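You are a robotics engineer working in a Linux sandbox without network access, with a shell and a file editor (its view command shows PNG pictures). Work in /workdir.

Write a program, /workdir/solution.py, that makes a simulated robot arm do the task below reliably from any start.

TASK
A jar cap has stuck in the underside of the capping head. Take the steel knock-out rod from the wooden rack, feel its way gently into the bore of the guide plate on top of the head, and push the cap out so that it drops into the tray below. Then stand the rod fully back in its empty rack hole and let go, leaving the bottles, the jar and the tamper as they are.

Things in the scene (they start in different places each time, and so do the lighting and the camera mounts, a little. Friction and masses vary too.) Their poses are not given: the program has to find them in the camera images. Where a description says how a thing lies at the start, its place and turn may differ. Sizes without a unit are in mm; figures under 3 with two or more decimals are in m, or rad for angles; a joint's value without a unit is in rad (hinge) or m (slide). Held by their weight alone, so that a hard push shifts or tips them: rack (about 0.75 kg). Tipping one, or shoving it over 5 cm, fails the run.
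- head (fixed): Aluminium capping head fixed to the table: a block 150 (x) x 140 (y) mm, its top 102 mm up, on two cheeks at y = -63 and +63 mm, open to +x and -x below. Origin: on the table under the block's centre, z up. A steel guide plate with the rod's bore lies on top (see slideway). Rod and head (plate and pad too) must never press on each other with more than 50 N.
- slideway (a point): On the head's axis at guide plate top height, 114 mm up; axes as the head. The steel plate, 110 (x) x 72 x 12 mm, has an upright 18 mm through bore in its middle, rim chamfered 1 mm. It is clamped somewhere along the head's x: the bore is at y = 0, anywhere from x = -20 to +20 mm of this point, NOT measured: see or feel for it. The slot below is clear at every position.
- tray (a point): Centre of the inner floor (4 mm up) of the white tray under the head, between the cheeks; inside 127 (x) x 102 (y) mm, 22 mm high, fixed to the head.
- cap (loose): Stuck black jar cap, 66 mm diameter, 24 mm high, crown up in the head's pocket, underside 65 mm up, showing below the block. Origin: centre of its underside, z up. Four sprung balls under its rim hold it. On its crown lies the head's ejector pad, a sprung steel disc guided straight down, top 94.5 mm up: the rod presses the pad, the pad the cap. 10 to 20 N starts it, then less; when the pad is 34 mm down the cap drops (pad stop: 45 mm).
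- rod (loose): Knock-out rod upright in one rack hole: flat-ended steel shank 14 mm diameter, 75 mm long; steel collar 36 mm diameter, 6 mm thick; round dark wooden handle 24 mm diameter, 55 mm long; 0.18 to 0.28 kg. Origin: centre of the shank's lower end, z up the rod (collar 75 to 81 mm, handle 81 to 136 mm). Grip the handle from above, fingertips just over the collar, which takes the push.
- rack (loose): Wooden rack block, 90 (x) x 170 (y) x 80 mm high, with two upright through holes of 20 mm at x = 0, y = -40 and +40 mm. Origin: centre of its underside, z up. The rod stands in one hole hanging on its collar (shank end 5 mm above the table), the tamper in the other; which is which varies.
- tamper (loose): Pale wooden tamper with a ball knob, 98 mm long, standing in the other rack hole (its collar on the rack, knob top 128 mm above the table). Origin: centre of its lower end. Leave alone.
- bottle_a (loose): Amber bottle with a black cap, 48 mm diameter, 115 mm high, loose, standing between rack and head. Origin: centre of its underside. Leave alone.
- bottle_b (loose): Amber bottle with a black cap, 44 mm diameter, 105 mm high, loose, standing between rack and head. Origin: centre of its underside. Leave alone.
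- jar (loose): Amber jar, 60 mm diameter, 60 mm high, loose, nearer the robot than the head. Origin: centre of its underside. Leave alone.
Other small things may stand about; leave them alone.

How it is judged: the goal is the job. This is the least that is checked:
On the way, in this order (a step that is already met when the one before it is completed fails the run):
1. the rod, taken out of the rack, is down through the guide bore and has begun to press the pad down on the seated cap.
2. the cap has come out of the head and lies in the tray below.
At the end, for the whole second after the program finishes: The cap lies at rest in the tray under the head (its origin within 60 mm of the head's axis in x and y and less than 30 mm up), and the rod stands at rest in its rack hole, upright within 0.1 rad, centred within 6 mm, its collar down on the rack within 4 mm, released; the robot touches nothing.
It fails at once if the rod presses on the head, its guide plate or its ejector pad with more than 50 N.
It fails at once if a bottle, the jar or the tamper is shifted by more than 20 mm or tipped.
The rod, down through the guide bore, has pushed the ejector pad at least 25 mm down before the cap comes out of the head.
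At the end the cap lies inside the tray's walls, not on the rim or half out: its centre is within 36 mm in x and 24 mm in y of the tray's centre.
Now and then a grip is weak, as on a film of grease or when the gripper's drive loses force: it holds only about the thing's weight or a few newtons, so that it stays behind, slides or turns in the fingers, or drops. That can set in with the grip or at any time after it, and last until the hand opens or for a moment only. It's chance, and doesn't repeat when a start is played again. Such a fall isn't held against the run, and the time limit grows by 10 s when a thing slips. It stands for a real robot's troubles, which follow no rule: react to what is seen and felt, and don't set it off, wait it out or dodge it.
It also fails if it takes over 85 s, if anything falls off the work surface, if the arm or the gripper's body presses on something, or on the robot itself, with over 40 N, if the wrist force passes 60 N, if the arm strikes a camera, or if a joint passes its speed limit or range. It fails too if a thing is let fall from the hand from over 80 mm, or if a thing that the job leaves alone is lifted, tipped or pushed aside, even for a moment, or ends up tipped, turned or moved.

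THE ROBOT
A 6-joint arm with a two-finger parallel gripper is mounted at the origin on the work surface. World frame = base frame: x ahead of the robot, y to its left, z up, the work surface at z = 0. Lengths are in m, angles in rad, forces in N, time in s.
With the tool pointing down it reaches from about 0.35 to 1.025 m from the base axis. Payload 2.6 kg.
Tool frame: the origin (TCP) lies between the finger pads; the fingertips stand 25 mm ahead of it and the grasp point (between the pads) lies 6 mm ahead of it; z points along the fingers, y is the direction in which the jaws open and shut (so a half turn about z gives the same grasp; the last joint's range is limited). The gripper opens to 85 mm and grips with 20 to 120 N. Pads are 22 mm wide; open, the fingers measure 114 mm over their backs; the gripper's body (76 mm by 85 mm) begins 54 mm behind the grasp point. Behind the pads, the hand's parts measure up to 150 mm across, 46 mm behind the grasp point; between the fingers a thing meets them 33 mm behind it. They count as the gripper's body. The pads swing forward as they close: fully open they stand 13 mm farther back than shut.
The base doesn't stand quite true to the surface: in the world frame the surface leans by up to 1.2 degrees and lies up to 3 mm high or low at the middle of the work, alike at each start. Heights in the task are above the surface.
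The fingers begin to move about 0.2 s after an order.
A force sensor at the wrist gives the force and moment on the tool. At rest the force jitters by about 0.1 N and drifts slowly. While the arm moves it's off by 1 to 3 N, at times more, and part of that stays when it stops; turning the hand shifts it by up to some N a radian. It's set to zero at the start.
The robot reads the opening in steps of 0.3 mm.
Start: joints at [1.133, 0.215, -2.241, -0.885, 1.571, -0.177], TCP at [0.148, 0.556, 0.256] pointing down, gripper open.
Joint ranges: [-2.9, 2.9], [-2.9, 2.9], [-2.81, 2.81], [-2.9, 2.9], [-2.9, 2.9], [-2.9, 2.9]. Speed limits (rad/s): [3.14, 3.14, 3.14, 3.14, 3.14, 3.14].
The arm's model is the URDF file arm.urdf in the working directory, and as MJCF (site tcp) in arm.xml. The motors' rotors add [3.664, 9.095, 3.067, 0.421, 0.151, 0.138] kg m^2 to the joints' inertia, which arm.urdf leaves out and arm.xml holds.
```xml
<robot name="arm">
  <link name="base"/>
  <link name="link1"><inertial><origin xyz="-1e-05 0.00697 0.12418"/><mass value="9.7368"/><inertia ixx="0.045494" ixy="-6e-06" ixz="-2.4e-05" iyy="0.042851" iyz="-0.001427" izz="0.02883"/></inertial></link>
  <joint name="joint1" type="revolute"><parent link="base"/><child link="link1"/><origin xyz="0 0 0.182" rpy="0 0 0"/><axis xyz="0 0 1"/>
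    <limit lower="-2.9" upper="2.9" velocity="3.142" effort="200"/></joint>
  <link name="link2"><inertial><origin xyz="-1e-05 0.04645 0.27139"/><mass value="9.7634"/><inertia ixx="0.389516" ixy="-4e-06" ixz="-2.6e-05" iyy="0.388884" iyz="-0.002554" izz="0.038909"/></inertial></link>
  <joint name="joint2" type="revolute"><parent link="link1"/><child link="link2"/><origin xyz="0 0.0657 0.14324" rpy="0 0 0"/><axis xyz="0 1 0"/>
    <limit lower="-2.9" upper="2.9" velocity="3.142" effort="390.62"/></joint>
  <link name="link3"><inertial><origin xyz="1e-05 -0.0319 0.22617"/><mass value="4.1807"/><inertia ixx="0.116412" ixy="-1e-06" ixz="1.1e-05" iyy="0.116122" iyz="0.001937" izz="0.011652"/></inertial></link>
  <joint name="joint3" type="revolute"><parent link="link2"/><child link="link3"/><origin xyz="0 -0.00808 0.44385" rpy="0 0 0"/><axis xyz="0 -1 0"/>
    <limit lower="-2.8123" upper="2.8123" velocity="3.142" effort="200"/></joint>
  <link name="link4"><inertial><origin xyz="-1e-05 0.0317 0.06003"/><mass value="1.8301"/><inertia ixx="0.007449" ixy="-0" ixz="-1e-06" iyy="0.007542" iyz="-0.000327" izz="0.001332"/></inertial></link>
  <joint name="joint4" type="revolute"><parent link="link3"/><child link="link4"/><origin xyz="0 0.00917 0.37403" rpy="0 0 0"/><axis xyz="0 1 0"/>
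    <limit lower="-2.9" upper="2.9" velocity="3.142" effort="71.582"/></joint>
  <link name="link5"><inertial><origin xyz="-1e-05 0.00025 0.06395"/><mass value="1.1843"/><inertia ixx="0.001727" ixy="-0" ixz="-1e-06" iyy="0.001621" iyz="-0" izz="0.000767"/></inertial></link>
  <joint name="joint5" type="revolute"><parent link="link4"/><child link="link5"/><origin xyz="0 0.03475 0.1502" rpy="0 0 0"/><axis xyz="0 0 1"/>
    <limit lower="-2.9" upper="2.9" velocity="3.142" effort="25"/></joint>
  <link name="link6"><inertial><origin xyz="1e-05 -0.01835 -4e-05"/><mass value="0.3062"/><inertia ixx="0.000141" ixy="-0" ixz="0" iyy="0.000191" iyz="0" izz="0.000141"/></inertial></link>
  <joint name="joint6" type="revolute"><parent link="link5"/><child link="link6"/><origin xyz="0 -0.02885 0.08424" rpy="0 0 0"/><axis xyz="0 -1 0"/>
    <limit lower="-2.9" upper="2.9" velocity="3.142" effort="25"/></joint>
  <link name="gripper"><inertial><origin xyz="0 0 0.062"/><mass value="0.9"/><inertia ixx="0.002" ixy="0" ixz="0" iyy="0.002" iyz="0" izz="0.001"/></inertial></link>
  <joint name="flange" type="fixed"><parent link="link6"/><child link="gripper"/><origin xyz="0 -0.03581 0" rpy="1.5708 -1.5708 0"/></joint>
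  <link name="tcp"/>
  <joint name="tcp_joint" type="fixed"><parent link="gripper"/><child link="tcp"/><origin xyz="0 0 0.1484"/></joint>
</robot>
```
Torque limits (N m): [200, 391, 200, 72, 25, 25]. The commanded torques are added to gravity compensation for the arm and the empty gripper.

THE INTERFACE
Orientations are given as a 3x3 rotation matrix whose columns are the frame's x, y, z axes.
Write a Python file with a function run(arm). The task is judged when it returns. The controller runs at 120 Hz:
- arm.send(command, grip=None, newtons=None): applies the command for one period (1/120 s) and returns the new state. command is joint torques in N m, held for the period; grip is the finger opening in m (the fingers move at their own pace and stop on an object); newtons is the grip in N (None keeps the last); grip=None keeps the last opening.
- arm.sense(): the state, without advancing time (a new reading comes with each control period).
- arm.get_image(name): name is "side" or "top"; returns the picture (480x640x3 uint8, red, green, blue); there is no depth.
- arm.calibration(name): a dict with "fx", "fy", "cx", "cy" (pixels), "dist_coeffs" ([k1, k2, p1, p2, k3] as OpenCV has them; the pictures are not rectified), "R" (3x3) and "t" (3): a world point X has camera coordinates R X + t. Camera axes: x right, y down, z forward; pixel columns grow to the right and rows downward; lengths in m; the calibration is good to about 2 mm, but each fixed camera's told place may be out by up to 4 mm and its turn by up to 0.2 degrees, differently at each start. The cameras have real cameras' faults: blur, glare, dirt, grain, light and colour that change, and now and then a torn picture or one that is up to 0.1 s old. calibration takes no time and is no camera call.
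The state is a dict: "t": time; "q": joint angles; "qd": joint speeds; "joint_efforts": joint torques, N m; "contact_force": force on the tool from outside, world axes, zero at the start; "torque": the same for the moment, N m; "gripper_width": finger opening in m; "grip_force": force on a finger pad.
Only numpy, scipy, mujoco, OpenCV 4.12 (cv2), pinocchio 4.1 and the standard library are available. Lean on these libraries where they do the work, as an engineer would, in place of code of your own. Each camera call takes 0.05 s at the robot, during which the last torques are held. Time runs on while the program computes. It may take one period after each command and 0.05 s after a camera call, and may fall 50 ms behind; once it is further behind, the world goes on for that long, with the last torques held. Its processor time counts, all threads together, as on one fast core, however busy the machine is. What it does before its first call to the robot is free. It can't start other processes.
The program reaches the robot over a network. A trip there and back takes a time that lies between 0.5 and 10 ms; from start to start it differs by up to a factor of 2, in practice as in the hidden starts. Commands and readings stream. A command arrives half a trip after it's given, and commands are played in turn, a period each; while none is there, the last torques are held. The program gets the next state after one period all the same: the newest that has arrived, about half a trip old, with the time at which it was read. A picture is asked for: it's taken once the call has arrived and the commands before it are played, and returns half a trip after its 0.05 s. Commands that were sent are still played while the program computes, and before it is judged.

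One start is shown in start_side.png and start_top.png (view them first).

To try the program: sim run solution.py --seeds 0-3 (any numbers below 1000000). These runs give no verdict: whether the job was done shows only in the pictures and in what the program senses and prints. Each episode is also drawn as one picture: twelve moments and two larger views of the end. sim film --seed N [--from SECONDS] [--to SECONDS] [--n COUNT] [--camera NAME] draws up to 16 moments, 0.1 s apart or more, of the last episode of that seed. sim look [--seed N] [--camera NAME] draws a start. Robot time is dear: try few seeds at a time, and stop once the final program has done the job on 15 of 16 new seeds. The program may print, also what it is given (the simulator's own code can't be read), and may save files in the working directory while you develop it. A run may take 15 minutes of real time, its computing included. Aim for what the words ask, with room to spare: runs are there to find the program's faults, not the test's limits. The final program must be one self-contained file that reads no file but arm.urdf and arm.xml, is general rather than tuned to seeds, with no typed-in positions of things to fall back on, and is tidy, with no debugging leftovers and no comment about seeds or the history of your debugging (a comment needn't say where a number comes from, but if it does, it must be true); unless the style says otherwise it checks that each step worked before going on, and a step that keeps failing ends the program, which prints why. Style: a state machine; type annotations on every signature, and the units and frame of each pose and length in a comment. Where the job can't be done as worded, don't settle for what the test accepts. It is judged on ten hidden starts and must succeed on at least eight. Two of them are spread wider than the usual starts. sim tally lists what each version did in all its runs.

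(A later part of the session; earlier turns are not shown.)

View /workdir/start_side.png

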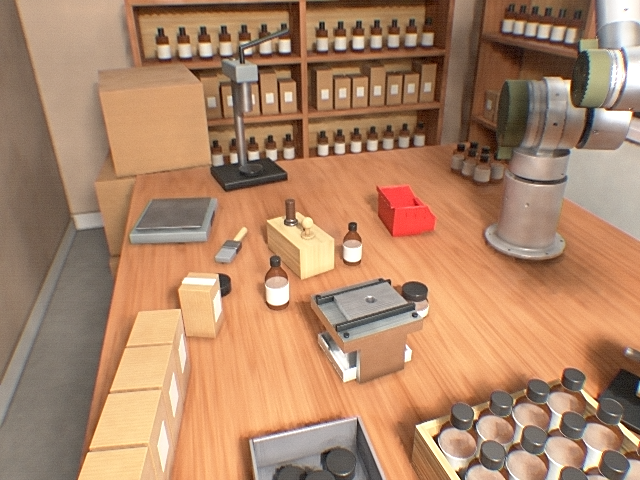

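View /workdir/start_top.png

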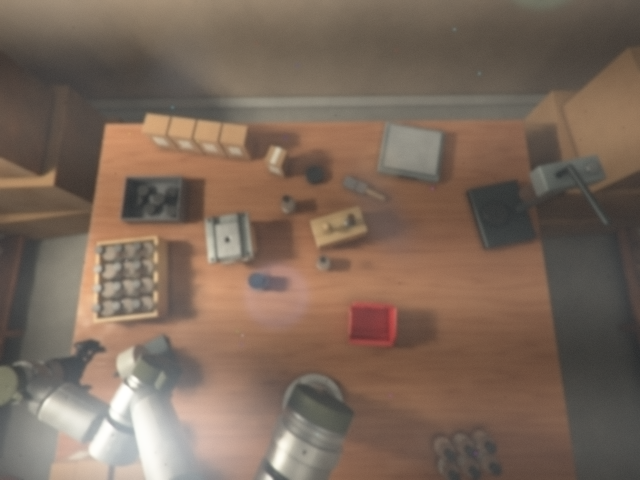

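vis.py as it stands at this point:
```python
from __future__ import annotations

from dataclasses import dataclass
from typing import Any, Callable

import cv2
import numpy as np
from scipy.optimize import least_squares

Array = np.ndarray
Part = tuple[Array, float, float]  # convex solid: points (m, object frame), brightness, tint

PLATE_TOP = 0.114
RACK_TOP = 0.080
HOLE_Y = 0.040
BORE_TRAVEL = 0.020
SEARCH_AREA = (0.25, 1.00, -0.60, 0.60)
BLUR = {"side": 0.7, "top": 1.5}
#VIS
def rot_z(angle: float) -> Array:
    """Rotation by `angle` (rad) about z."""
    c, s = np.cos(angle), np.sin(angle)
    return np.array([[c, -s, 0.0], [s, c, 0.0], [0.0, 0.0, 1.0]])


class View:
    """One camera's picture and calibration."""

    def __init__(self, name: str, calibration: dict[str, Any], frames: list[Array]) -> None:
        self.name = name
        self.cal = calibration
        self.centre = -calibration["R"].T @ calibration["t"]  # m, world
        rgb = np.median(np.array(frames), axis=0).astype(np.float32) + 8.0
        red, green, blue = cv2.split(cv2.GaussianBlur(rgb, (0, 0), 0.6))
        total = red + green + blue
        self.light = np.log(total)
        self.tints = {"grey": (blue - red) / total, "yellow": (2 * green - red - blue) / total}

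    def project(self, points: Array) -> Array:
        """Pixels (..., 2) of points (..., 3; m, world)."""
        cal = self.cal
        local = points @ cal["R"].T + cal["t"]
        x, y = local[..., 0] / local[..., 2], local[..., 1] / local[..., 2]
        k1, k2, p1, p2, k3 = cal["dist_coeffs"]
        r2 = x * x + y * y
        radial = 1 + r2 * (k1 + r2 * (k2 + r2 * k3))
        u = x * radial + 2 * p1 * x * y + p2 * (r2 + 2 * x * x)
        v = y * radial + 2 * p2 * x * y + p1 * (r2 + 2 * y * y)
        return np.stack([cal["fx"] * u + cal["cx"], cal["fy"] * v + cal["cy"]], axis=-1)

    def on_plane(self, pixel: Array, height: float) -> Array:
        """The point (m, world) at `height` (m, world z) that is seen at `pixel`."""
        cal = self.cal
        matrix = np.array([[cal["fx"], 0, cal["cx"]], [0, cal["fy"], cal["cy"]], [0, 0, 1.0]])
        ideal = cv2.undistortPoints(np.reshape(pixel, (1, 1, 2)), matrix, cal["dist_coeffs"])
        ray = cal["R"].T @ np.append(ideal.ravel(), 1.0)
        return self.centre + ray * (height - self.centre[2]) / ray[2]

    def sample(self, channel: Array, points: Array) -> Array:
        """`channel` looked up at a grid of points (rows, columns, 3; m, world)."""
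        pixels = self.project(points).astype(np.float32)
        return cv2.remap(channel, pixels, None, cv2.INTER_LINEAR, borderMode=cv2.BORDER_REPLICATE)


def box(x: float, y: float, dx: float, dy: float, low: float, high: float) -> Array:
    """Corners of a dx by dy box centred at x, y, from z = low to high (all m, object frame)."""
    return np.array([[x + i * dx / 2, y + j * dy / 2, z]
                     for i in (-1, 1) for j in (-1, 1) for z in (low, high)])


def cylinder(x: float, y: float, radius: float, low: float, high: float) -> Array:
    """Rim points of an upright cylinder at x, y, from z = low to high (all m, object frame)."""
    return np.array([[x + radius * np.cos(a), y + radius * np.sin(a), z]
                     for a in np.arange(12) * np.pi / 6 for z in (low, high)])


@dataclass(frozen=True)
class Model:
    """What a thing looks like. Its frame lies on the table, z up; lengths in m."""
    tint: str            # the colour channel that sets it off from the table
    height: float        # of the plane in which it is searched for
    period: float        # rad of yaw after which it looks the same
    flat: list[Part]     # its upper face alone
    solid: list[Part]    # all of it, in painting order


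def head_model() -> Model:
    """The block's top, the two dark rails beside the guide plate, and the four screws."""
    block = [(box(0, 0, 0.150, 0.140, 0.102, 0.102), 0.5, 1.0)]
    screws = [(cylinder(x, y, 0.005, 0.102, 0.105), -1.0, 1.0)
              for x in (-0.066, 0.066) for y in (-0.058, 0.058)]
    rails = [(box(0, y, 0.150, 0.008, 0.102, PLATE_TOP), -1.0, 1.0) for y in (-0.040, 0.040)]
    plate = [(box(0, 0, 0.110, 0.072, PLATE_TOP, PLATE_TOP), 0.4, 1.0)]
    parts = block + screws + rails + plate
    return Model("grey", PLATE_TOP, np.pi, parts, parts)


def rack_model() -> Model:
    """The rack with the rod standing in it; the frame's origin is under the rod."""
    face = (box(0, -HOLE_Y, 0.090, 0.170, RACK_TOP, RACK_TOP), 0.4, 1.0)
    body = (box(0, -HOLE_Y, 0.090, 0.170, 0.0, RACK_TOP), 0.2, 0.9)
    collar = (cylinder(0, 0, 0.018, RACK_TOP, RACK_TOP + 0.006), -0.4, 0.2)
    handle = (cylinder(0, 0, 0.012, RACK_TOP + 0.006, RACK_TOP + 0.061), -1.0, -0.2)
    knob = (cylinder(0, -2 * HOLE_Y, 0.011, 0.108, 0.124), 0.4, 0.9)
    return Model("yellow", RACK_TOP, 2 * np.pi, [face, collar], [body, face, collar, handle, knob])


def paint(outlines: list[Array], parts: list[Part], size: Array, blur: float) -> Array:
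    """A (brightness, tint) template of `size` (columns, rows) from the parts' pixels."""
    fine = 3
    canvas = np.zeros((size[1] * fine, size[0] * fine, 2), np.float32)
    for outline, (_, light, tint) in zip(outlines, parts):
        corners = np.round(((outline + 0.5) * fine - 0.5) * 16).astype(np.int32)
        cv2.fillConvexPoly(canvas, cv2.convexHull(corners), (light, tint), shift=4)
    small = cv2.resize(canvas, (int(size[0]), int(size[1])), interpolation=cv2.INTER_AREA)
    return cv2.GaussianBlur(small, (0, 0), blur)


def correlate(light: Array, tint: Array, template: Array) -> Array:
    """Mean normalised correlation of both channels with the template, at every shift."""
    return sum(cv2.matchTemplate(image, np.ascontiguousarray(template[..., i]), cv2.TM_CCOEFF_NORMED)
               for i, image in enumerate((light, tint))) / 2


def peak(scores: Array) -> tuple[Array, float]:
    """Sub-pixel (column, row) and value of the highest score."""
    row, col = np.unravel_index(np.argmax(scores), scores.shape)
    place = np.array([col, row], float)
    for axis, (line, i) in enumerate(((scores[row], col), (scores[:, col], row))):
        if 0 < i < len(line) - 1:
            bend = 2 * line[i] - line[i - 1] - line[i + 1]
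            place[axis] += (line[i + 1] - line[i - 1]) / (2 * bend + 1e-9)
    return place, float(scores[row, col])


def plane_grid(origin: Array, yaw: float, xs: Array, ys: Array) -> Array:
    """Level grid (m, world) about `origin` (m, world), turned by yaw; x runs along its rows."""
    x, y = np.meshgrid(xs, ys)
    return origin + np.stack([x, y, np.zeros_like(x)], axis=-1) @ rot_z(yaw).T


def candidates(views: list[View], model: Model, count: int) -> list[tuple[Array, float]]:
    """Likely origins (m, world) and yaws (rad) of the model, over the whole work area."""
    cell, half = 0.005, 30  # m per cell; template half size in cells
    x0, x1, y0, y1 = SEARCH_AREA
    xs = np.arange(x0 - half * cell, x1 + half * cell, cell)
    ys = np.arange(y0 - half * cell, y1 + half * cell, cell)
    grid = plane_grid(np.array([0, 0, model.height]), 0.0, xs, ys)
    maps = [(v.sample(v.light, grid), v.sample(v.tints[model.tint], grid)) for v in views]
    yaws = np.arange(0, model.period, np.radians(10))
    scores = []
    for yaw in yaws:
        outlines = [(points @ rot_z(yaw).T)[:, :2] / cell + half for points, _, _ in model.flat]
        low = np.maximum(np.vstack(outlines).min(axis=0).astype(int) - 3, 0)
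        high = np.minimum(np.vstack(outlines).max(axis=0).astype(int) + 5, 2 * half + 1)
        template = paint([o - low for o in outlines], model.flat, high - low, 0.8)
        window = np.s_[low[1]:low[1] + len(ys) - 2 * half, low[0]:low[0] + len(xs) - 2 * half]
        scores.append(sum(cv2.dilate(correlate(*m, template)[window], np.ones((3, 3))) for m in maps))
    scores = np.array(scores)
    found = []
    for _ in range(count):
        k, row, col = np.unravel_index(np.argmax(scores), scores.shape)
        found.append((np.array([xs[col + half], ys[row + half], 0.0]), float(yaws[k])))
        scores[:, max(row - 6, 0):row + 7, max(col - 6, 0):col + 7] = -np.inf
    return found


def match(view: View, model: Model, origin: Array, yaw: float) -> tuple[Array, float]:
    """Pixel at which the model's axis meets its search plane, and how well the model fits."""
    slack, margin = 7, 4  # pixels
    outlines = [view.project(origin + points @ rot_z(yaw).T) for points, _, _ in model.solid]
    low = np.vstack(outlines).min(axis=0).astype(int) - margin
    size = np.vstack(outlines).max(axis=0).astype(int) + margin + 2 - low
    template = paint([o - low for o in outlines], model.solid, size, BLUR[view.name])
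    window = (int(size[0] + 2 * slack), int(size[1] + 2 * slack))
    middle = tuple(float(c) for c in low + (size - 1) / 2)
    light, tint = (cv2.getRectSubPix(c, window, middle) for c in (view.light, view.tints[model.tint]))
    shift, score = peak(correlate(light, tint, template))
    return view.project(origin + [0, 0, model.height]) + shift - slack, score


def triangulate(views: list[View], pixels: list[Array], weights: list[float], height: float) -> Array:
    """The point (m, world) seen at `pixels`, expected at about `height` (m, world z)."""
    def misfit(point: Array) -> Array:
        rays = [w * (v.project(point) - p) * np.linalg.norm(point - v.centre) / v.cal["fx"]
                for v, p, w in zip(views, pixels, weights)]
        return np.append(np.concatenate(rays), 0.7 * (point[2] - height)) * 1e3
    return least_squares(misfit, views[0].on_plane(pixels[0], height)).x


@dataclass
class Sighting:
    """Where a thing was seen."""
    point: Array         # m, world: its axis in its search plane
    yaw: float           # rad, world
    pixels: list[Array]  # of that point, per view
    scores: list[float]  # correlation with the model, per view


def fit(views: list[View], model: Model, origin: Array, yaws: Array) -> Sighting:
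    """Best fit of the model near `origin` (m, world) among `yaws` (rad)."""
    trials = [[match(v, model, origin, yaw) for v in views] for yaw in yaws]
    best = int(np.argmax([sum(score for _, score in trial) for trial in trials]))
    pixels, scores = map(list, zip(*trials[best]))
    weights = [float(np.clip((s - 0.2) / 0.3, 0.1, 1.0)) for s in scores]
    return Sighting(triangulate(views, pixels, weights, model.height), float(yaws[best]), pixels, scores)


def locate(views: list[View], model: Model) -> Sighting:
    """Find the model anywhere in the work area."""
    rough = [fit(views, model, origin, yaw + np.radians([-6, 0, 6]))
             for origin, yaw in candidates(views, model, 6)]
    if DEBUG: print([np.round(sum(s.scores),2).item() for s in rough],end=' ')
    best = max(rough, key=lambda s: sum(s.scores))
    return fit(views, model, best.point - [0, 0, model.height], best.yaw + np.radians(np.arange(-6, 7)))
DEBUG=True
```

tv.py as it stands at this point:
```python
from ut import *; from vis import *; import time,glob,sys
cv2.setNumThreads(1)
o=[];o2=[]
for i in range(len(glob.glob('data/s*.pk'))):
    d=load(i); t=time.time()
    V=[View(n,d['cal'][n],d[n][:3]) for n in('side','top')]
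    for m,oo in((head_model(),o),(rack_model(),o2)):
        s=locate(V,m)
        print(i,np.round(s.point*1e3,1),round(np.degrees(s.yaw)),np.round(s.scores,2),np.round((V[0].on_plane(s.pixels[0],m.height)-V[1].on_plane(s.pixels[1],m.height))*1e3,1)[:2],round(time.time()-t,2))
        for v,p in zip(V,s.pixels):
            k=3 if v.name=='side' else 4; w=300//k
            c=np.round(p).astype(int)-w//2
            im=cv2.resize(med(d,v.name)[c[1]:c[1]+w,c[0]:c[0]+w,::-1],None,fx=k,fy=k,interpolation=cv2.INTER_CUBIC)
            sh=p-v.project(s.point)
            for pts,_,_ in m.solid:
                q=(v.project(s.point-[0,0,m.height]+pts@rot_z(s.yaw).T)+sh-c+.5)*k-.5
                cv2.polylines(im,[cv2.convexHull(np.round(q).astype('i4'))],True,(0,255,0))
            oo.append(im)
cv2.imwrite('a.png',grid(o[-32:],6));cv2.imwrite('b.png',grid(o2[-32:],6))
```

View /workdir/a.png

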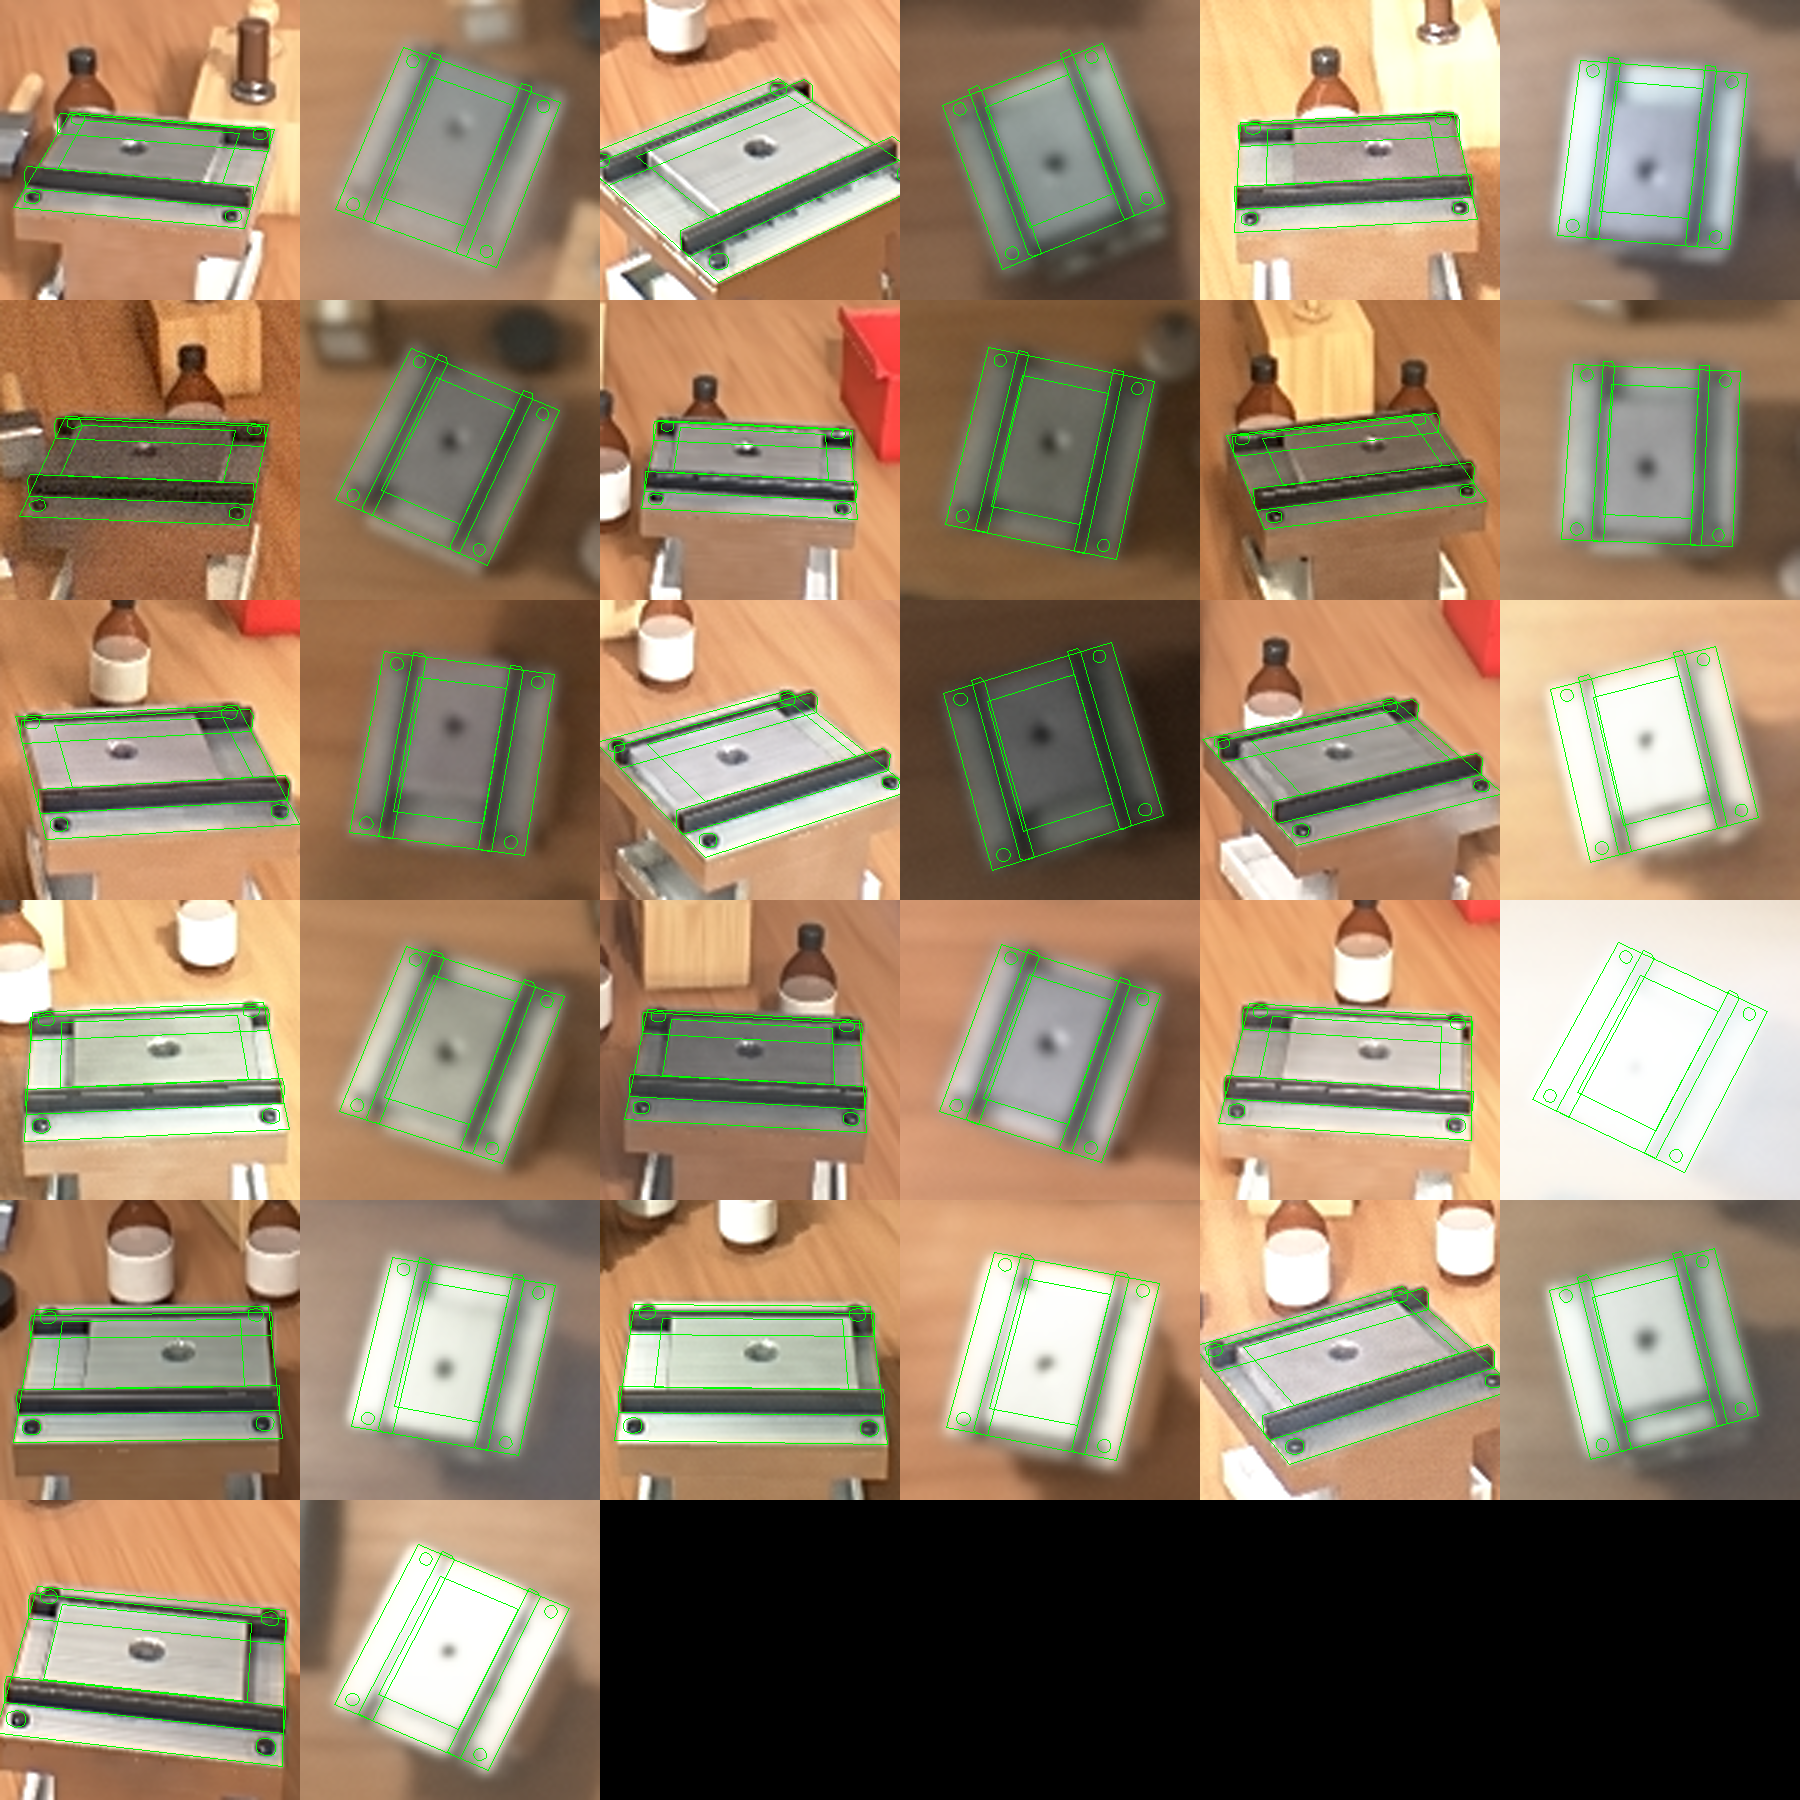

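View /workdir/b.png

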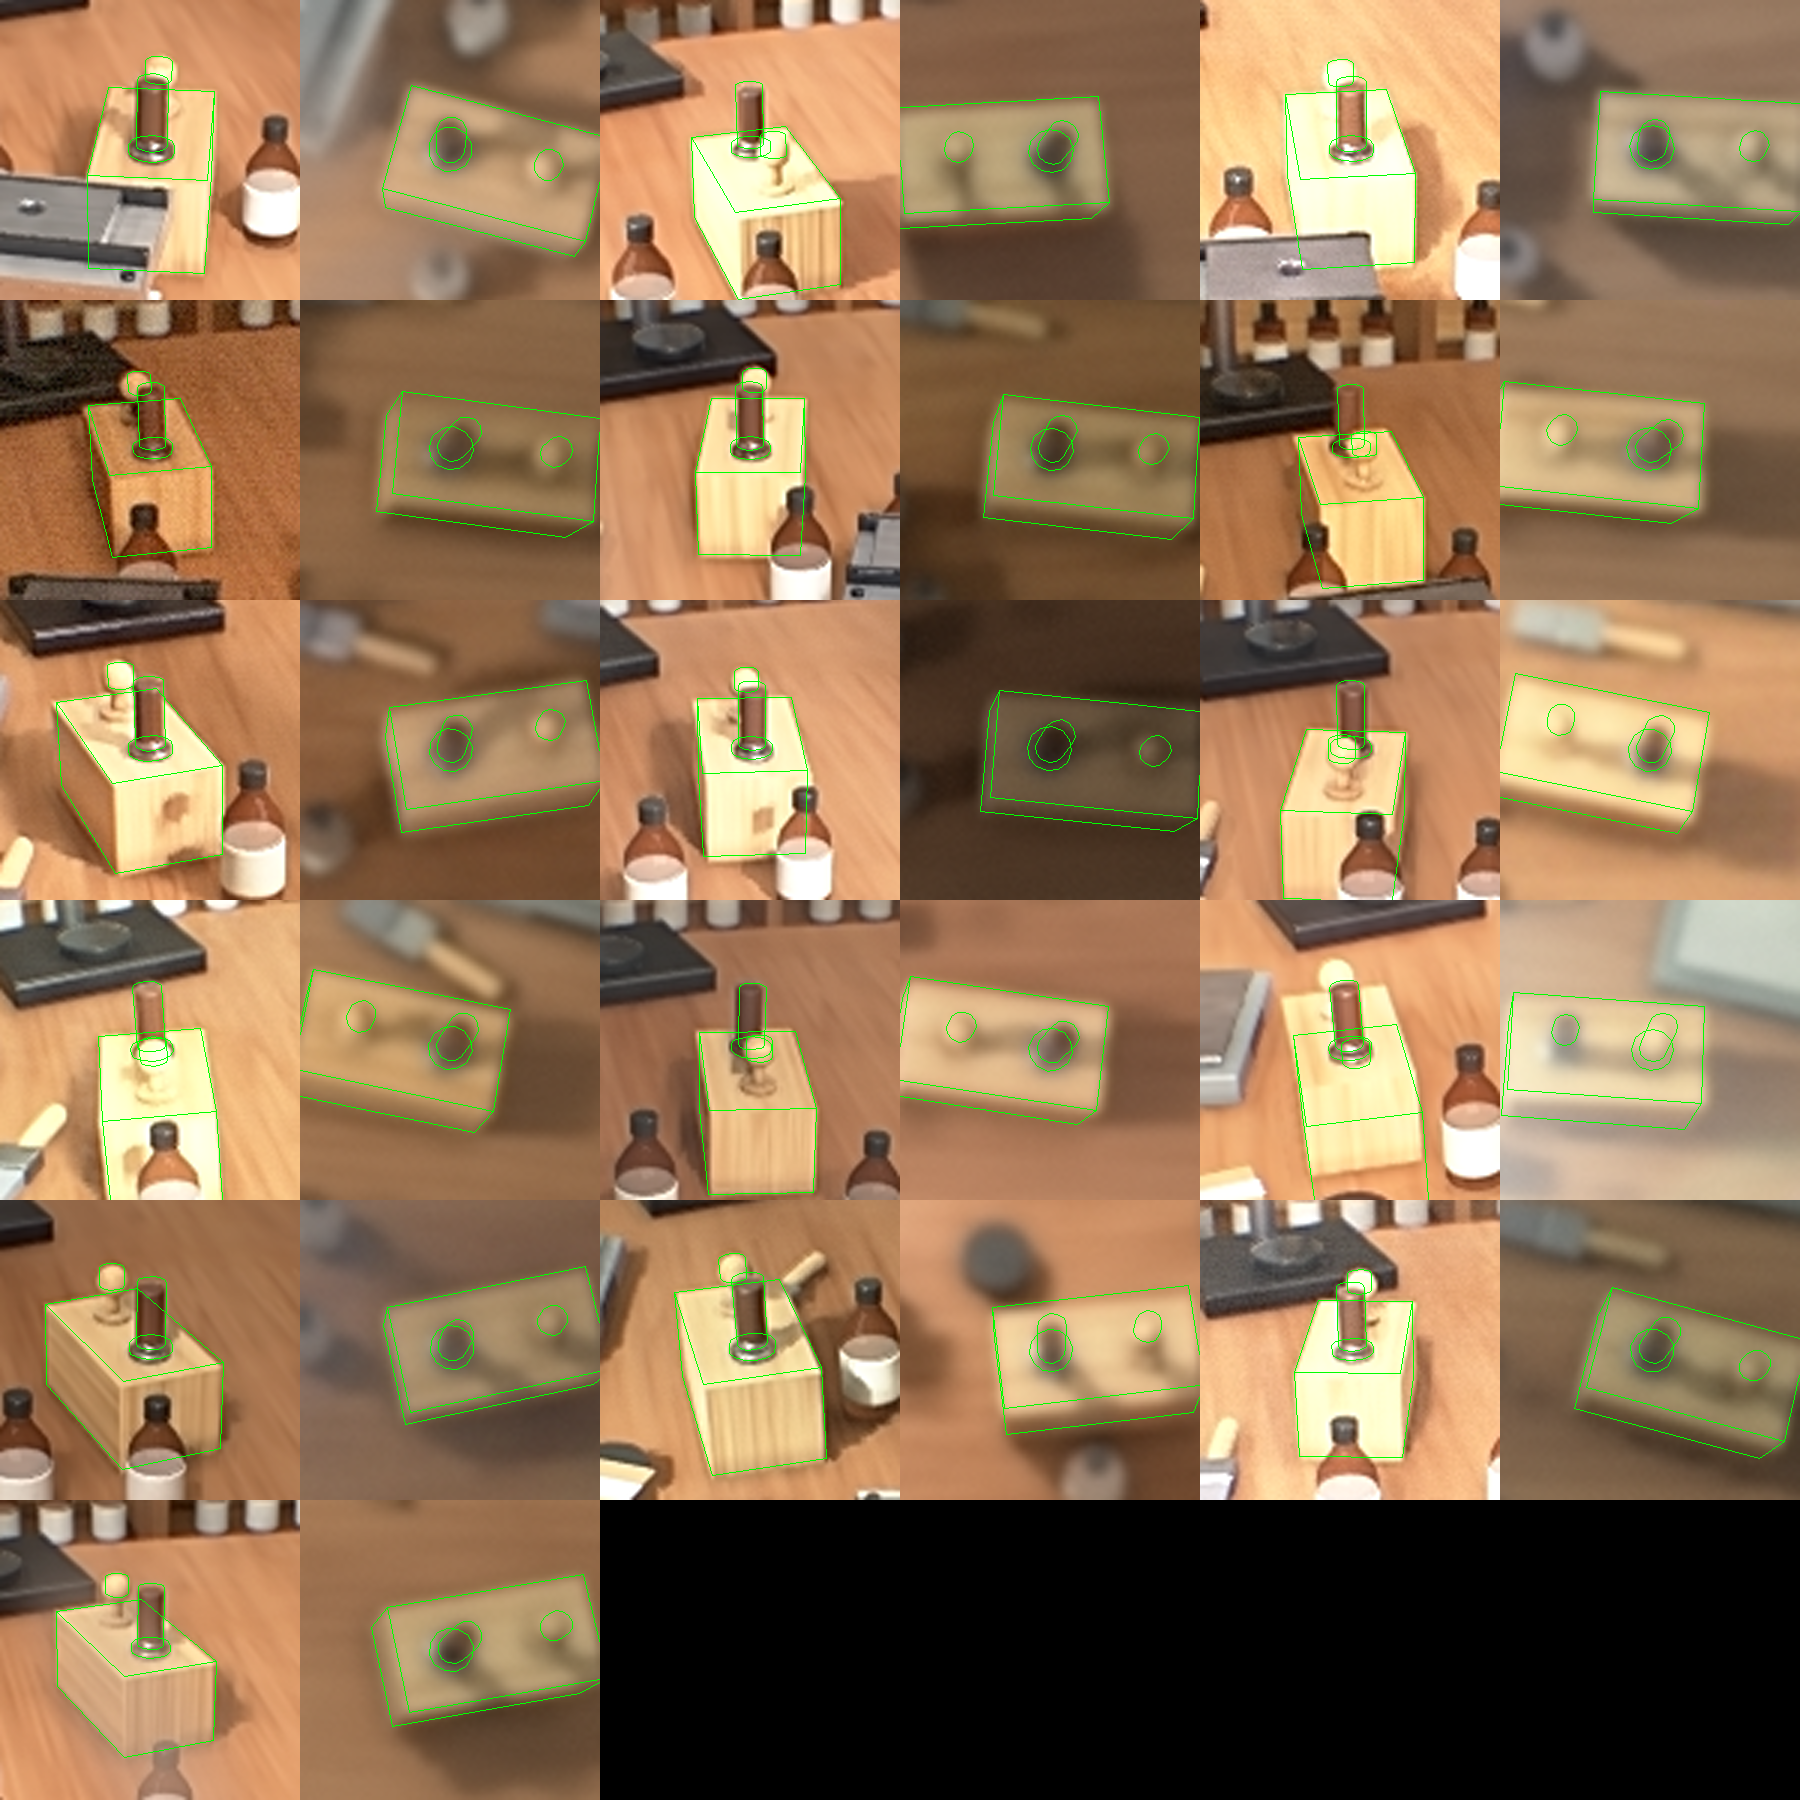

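```bash
cd /workdir; python - <<'E'
s=open('vis.py').read()
s=s.replace('''        self.light = np.log(total)
        self.tints = {"grey": (blue - red) / total, "yellow": (2 * green - red - blue) / total}
''','''        self.light = flatten(np.log(total))
        self.tints = {"grey": flatten((blue - red) / total),
                      "yellow": flatten((2 * green - red - blue) / total)}
''')
s=s.replace('''class View:''','''def flatten(channel: Array) -> Array:
    """The channel without its broad gradients, which come from glare and uneven light."""
    small = cv2.resize(channel, None, fx=0.125, fy=0.125, interpolation=cv2.INTER_AREA)
    return channel - cv2.resize(cv2.GaussianBlur(small, (0, 0), 4.0), channel.shape[::-1])


class View:''')
s=s.replace('''    period: float        # rad of yaw after which it looks the same
''','''    middle: float        # y about which a half turn leaves its outline unchanged
''')
s=s.replace('PLATE_TOP, np.pi, parts','PLATE_TOP, 0.0, parts').replace('RACK_TOP, 2 * np.pi,','RACK_TOP, -HOLE_Y,').replace('np.arange(0, model.period, np.radians(10))','np.arange(0, 2 * np.pi if model.middle else np.pi, np.radians(10))')
s=s[:s.index('def locate')]+'''def locate(views: list[View], model: Model) -> Sighting:
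    """Find the model anywhere in the work area."""
    def refit(seen: Sighting, turned: bool, degrees: range) -> Sighting:
        origin = seen.point * [1, 1, 0] + turned * rot_z(seen.yaw) @ [0, 2 * model.middle, 0]
        return fit(views, model, origin, seen.yaw + turned * np.pi + np.radians(degrees))

    def merit(seen: Sighting) -> float:
        return sum(seen.scores) - 20 * max(abs(seen.point[2] - model.height) - 0.010, 0.0)

    rough = [fit(views, model, origin, np.array([yaw])) for origin, yaw in candidates(views, model, 10)]
    rough.sort(key=merit, reverse=True)
    closer = [refit(seen, turned, range(-10, 11, 5)) for seen in rough[:3] for turned in (False, True)]
    if DEBUG: print([np.round(merit(s),2).item() for s in closer],end=' ')
    return refit(max(closer, key=merit), False, range(-4, 5))


def locate_bore(views: list[View], head: Sighting) -> tuple[Array, float]:
    """Centre of the bore's mouth (m, world), and how clearly it stands out (noise is about 1)."""
    cell, half = 0.0005, 28  # m per cell; filter half size in cells
    u, v = np.meshgrid(*2 * [np.arange(-half, half + 1, dtype=np.float32) * cell])
    radius = np.hypot(u, v)
    disc = np.clip((0.010 - radius) / 0.001, 0, 1).astype(np.float32)
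    disc -= disc.mean()
    reach = BORE_TRAVEL + 0.006 + half * cell
    xs, ys = np.arange(-reach, reach, cell), np.arange(-half - 6, half + 7) * cell
    profiles = []
    for view, pixel in zip(views, head.pixels):
        patch = view.sample(view.light, plane_grid(view.on_plane(pixel, head.point[2]), head.yaw, xs, ys))
        contrast = np.abs(patch - np.median(patch, axis=1, keepdims=True))
        contrast = np.minimum(contrast, np.percentile(contrast, 88))
        profile = cv2.matchTemplate(contrast, disc, cv2.TM_CCOEFF_NORMED).max(axis=0)
        profiles.append(profile)
    if DEBUG: print([(round(xs[half+p.argmax()]*1e3,1).item(),round(float(p.max()),2)) for p in profiles],end=' ')
    total = profiles[0] + 0.3 * profiles[1]
    best = int(np.argmax(total))
    return head.point + rot_z(head.yaw) @ [xs[half + best], 0, 0], float(total[best])
DEBUG=True
'''
open('vis.py','w').write(s)
s=open('tv.py').read()
s=s.replace("        print(i,","        if oo is o: b,q=locate_bore(V,s)\n        print(i,")
s=s.replace("            for pts,_,_ in m.solid:","            for pts,_,_ in (m.solid if oo is o2 else m.solid[:1]+[(cylinder(*(rot_z(-s.yaw)@(b-s.point))[:2],.0125,.114,.114),0,0)]):")
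open('tv.py','w').write(s)
E
python tv.py
```

View /workdir/a.png

```text
[1.46, 1.46, 1.47, 1.47, 1.42, 1.42] [(-11.0, 0.75), (-17.5, 0.75)] 0 [638.8  66.1 108.7] 160 [0.75 0.72] [ 9.5 14.4] 0.36
[1.36, 0.85, 0.85, 1.37, 0.68, 0.65] 0 [542.5 -72.3  78.7] 342 [0.63 0.76] [-2.1  6.6] 0.77
[1.55, 1.55, 1.55, 1.55, 1.49, 1.49] [(-6.5, 0.77), (-11.5, 0.72)] 1 [566.  274.3 109.6] 21 [0.81 0.74] [ 6.2 11.2] 0.32
[1.35, 1.09, 1.35, 1.05, 1.1, 1.34] 1 [ 499.8 -238.9   82.7] 180 [0.56 0.79] [ -1.7 -11. ] 0.68
[1.49, 1.49, 1.48, 1.48, 1.47, 1.47] [(18.0, 0.61), (15.0, 0.71)] 2 [587.  124.9 108. ] 170 [0.74 0.76] [ 6.5 17.8] 0.34
[1.41, 0.91, 0.91, 1.41, 0.71, 0.62] 2 [468.8 -87.5  79.5] 351 [0.59 0.82] [1.4 1. ] 0.79
[1.43, 1.43, 1.43, 1.43, 1.36, 1.36] [(-4.5, 0.68), (-5.0, 0.71)] 3 [650.6  42.4 105.7] 161 [0.7  0.74] [15.3 20.8] 0.37
[1.08, 0.77, 0.78, 1.07, 0.78, 1.08] 3 [ 556.6 -281.6   79.7] -3 [0.39 0.7 ] [0.6 1.9] 0.77
[1.59, 1.59, 1.59, 1.59, 1.58, 1.58] [(-3.0, 0.74), (1.0, 0.61)] 4 [479.8  33.2 107.4] 162 [0.81 0.79] [ 6.8 21.4] 0.31
[1.42, 1.12, 1.12, 1.41, 1.12, 1.41] 4 [ 591.1 -230.5   78.4] 348 [0.62 0.81] [-0.6  7.4] 0.68
[1.5, 1.5, 1.51, 1.51, 1.49, 1.49] [(-16.5, 0.76), (25.5, 0.76)] 5 [573.5  67.6 108.7] 4 [0.72 0.79] [ 5.1 17.6] 0.32
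[1.38, 0.9, 1.37, 0.9, 1.27, 0.87] 5 [ 549.  -324.5   83.4] 180 [0.58 0.8 ] [ -8.7 -10.2] 0.69
[1.65, 1.65, 1.64, 1.64, 1.6, 1.6] [(-17.0, 0.68), (-16.0, 0.76)] 6 [500.2 199.1 107.2] 174 [0.8  0.85] [ 8.9 18.9] 0.29
[1.37, 1.02, 1.03, 1.38, 1.0, 0.9] 6 [ 639.  -144.7   80.3] 369 [0.6  0.77] [-3.3  1. ] 0.62
[1.66, 1.66, 1.64, 1.64, 1.66, 1.66] [(15.0, 0.77), (14.0, 0.75)] 7 [501.8 195.6 110.2] 14 [0.84 0.82] [ 3.4 11. ] 0.35
[1.5, 1.05, 1.5, 1.06, 1.06, 1.5] 7 [ 487.8 -209.4   84.1] 349 [0.67 0.83] [ -6.1 -13.7] 0.77
[1.55, 1.55, 1.38, 1.38, 1.49, 1.49] [(10.0, 0.73), (10.0, 0.77)] 8 [520.5 151.8 106.8] 13 [0.78 0.78] [ 5.  23.2] 0.38
[1.32, 0.87, 1.31, 0.88, 1.32, 0.87] 8 [ 605.8 -224.1   77.7] 166 [0.57 0.75] [-4.4 13.4] 0.74
[1.59, 1.59, 1.56, 1.56, 1.6, 1.6] [(7.5, 0.75), (6.0, 0.7)] 9 [577.  200.  106.5] 168 [0.82 0.79] [13.6 17.9] 0.33
[1.32, 0.89, 1.1, 0.72, 1.11, 0.82] 9 [ 610.5 -230.7   80.9] 173 [0.56 0.77] [ 1.  -4.6] 0.71
[1.61, 1.61, 1.59, 1.59, 1.6, 1.6] [(0.0, 0.74), (2.0, 0.68)] 10 [566.3 148.1 106.4] 165 [0.8  0.81] [ 6.6 22.7] 0.32
[1.61, 1.11, 1.61, 1.11, 1.6, 1.1] 10 [ 528.6 -256.7   78.4] 174 [0.78 0.83] [-2.   8.3] 0.68
[1.17, 1.17, 0.6, 0.6, 0.6, 0.6] [(14.0, 0.78), (10.0, 0.73)] 11 [521.5 196.2 108.8] 158 [0.82 0.36] [17.1 13.4] 0.32
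[1.45, 0.91, 0.89, 1.45, 0.86, 0.96] 11 [ 695.9 -145.3   80.5] -1 [0.84 0.62] [ 1.7 -3.1] 0.67
[1.48, 1.48, 1.48, 1.48, 1.4, 1.4] [(16.0, 0.81), (-9.5, 0.79)] 12 [649.1 208.2 109.7] 170 [0.79 0.69] [-0.2 13.9] 0.3
[1.36, 0.94, 1.36, 0.91, 0.93, 0.5] 12 [ 495.7 -134.6   83.5] 11 [0.58 0.79] [-8.4 -9.6] 0.66
[1.62, 1.62, 1.6, 1.6, 1.56, 1.56] [(5.0, 0.79), (8.5, 0.76)] 13 [567.6 256.6 108.2] 166 [0.88 0.74] [ 3.1 16.9] 0.32
[1.44, 1.04, 1.04, 1.43, 1.1, 0.84] 13 [660.8 -70.1  80.8] 3 [0.77 0.68] [-1.9 -1.8] 0.72
[1.48, 1.48, 1.44, 1.44, 1.47, 1.47] [(6.0, 0.69), (9.0, 0.76)] 14 [630.  182.9 107.7] 16 [0.76 0.74] [11.7 14.7] 0.33
[1.37, 1.1, 1.37, 1.1, 1.1, 1.37] 14 [ 599.4 -250.3   82.8] 346 [0.62 0.76] [ -1.7 -11.2] 0.74
[1.59, 1.59, 1.46, 1.46, 1.54, 1.54] [(-2.5, 0.8), (-3.0, 0.87)] 15 [555.9 306.9 106.7] 159 [0.88 0.71] [ 6.2 19.1] 0.35
[1.46, 0.89, 1.46, 0.9, 1.46, 0.94] 15 [ 500.6 -273.9   82.1] 12 [0.68 0.79] [-6.6 -4.6] 0.76
```

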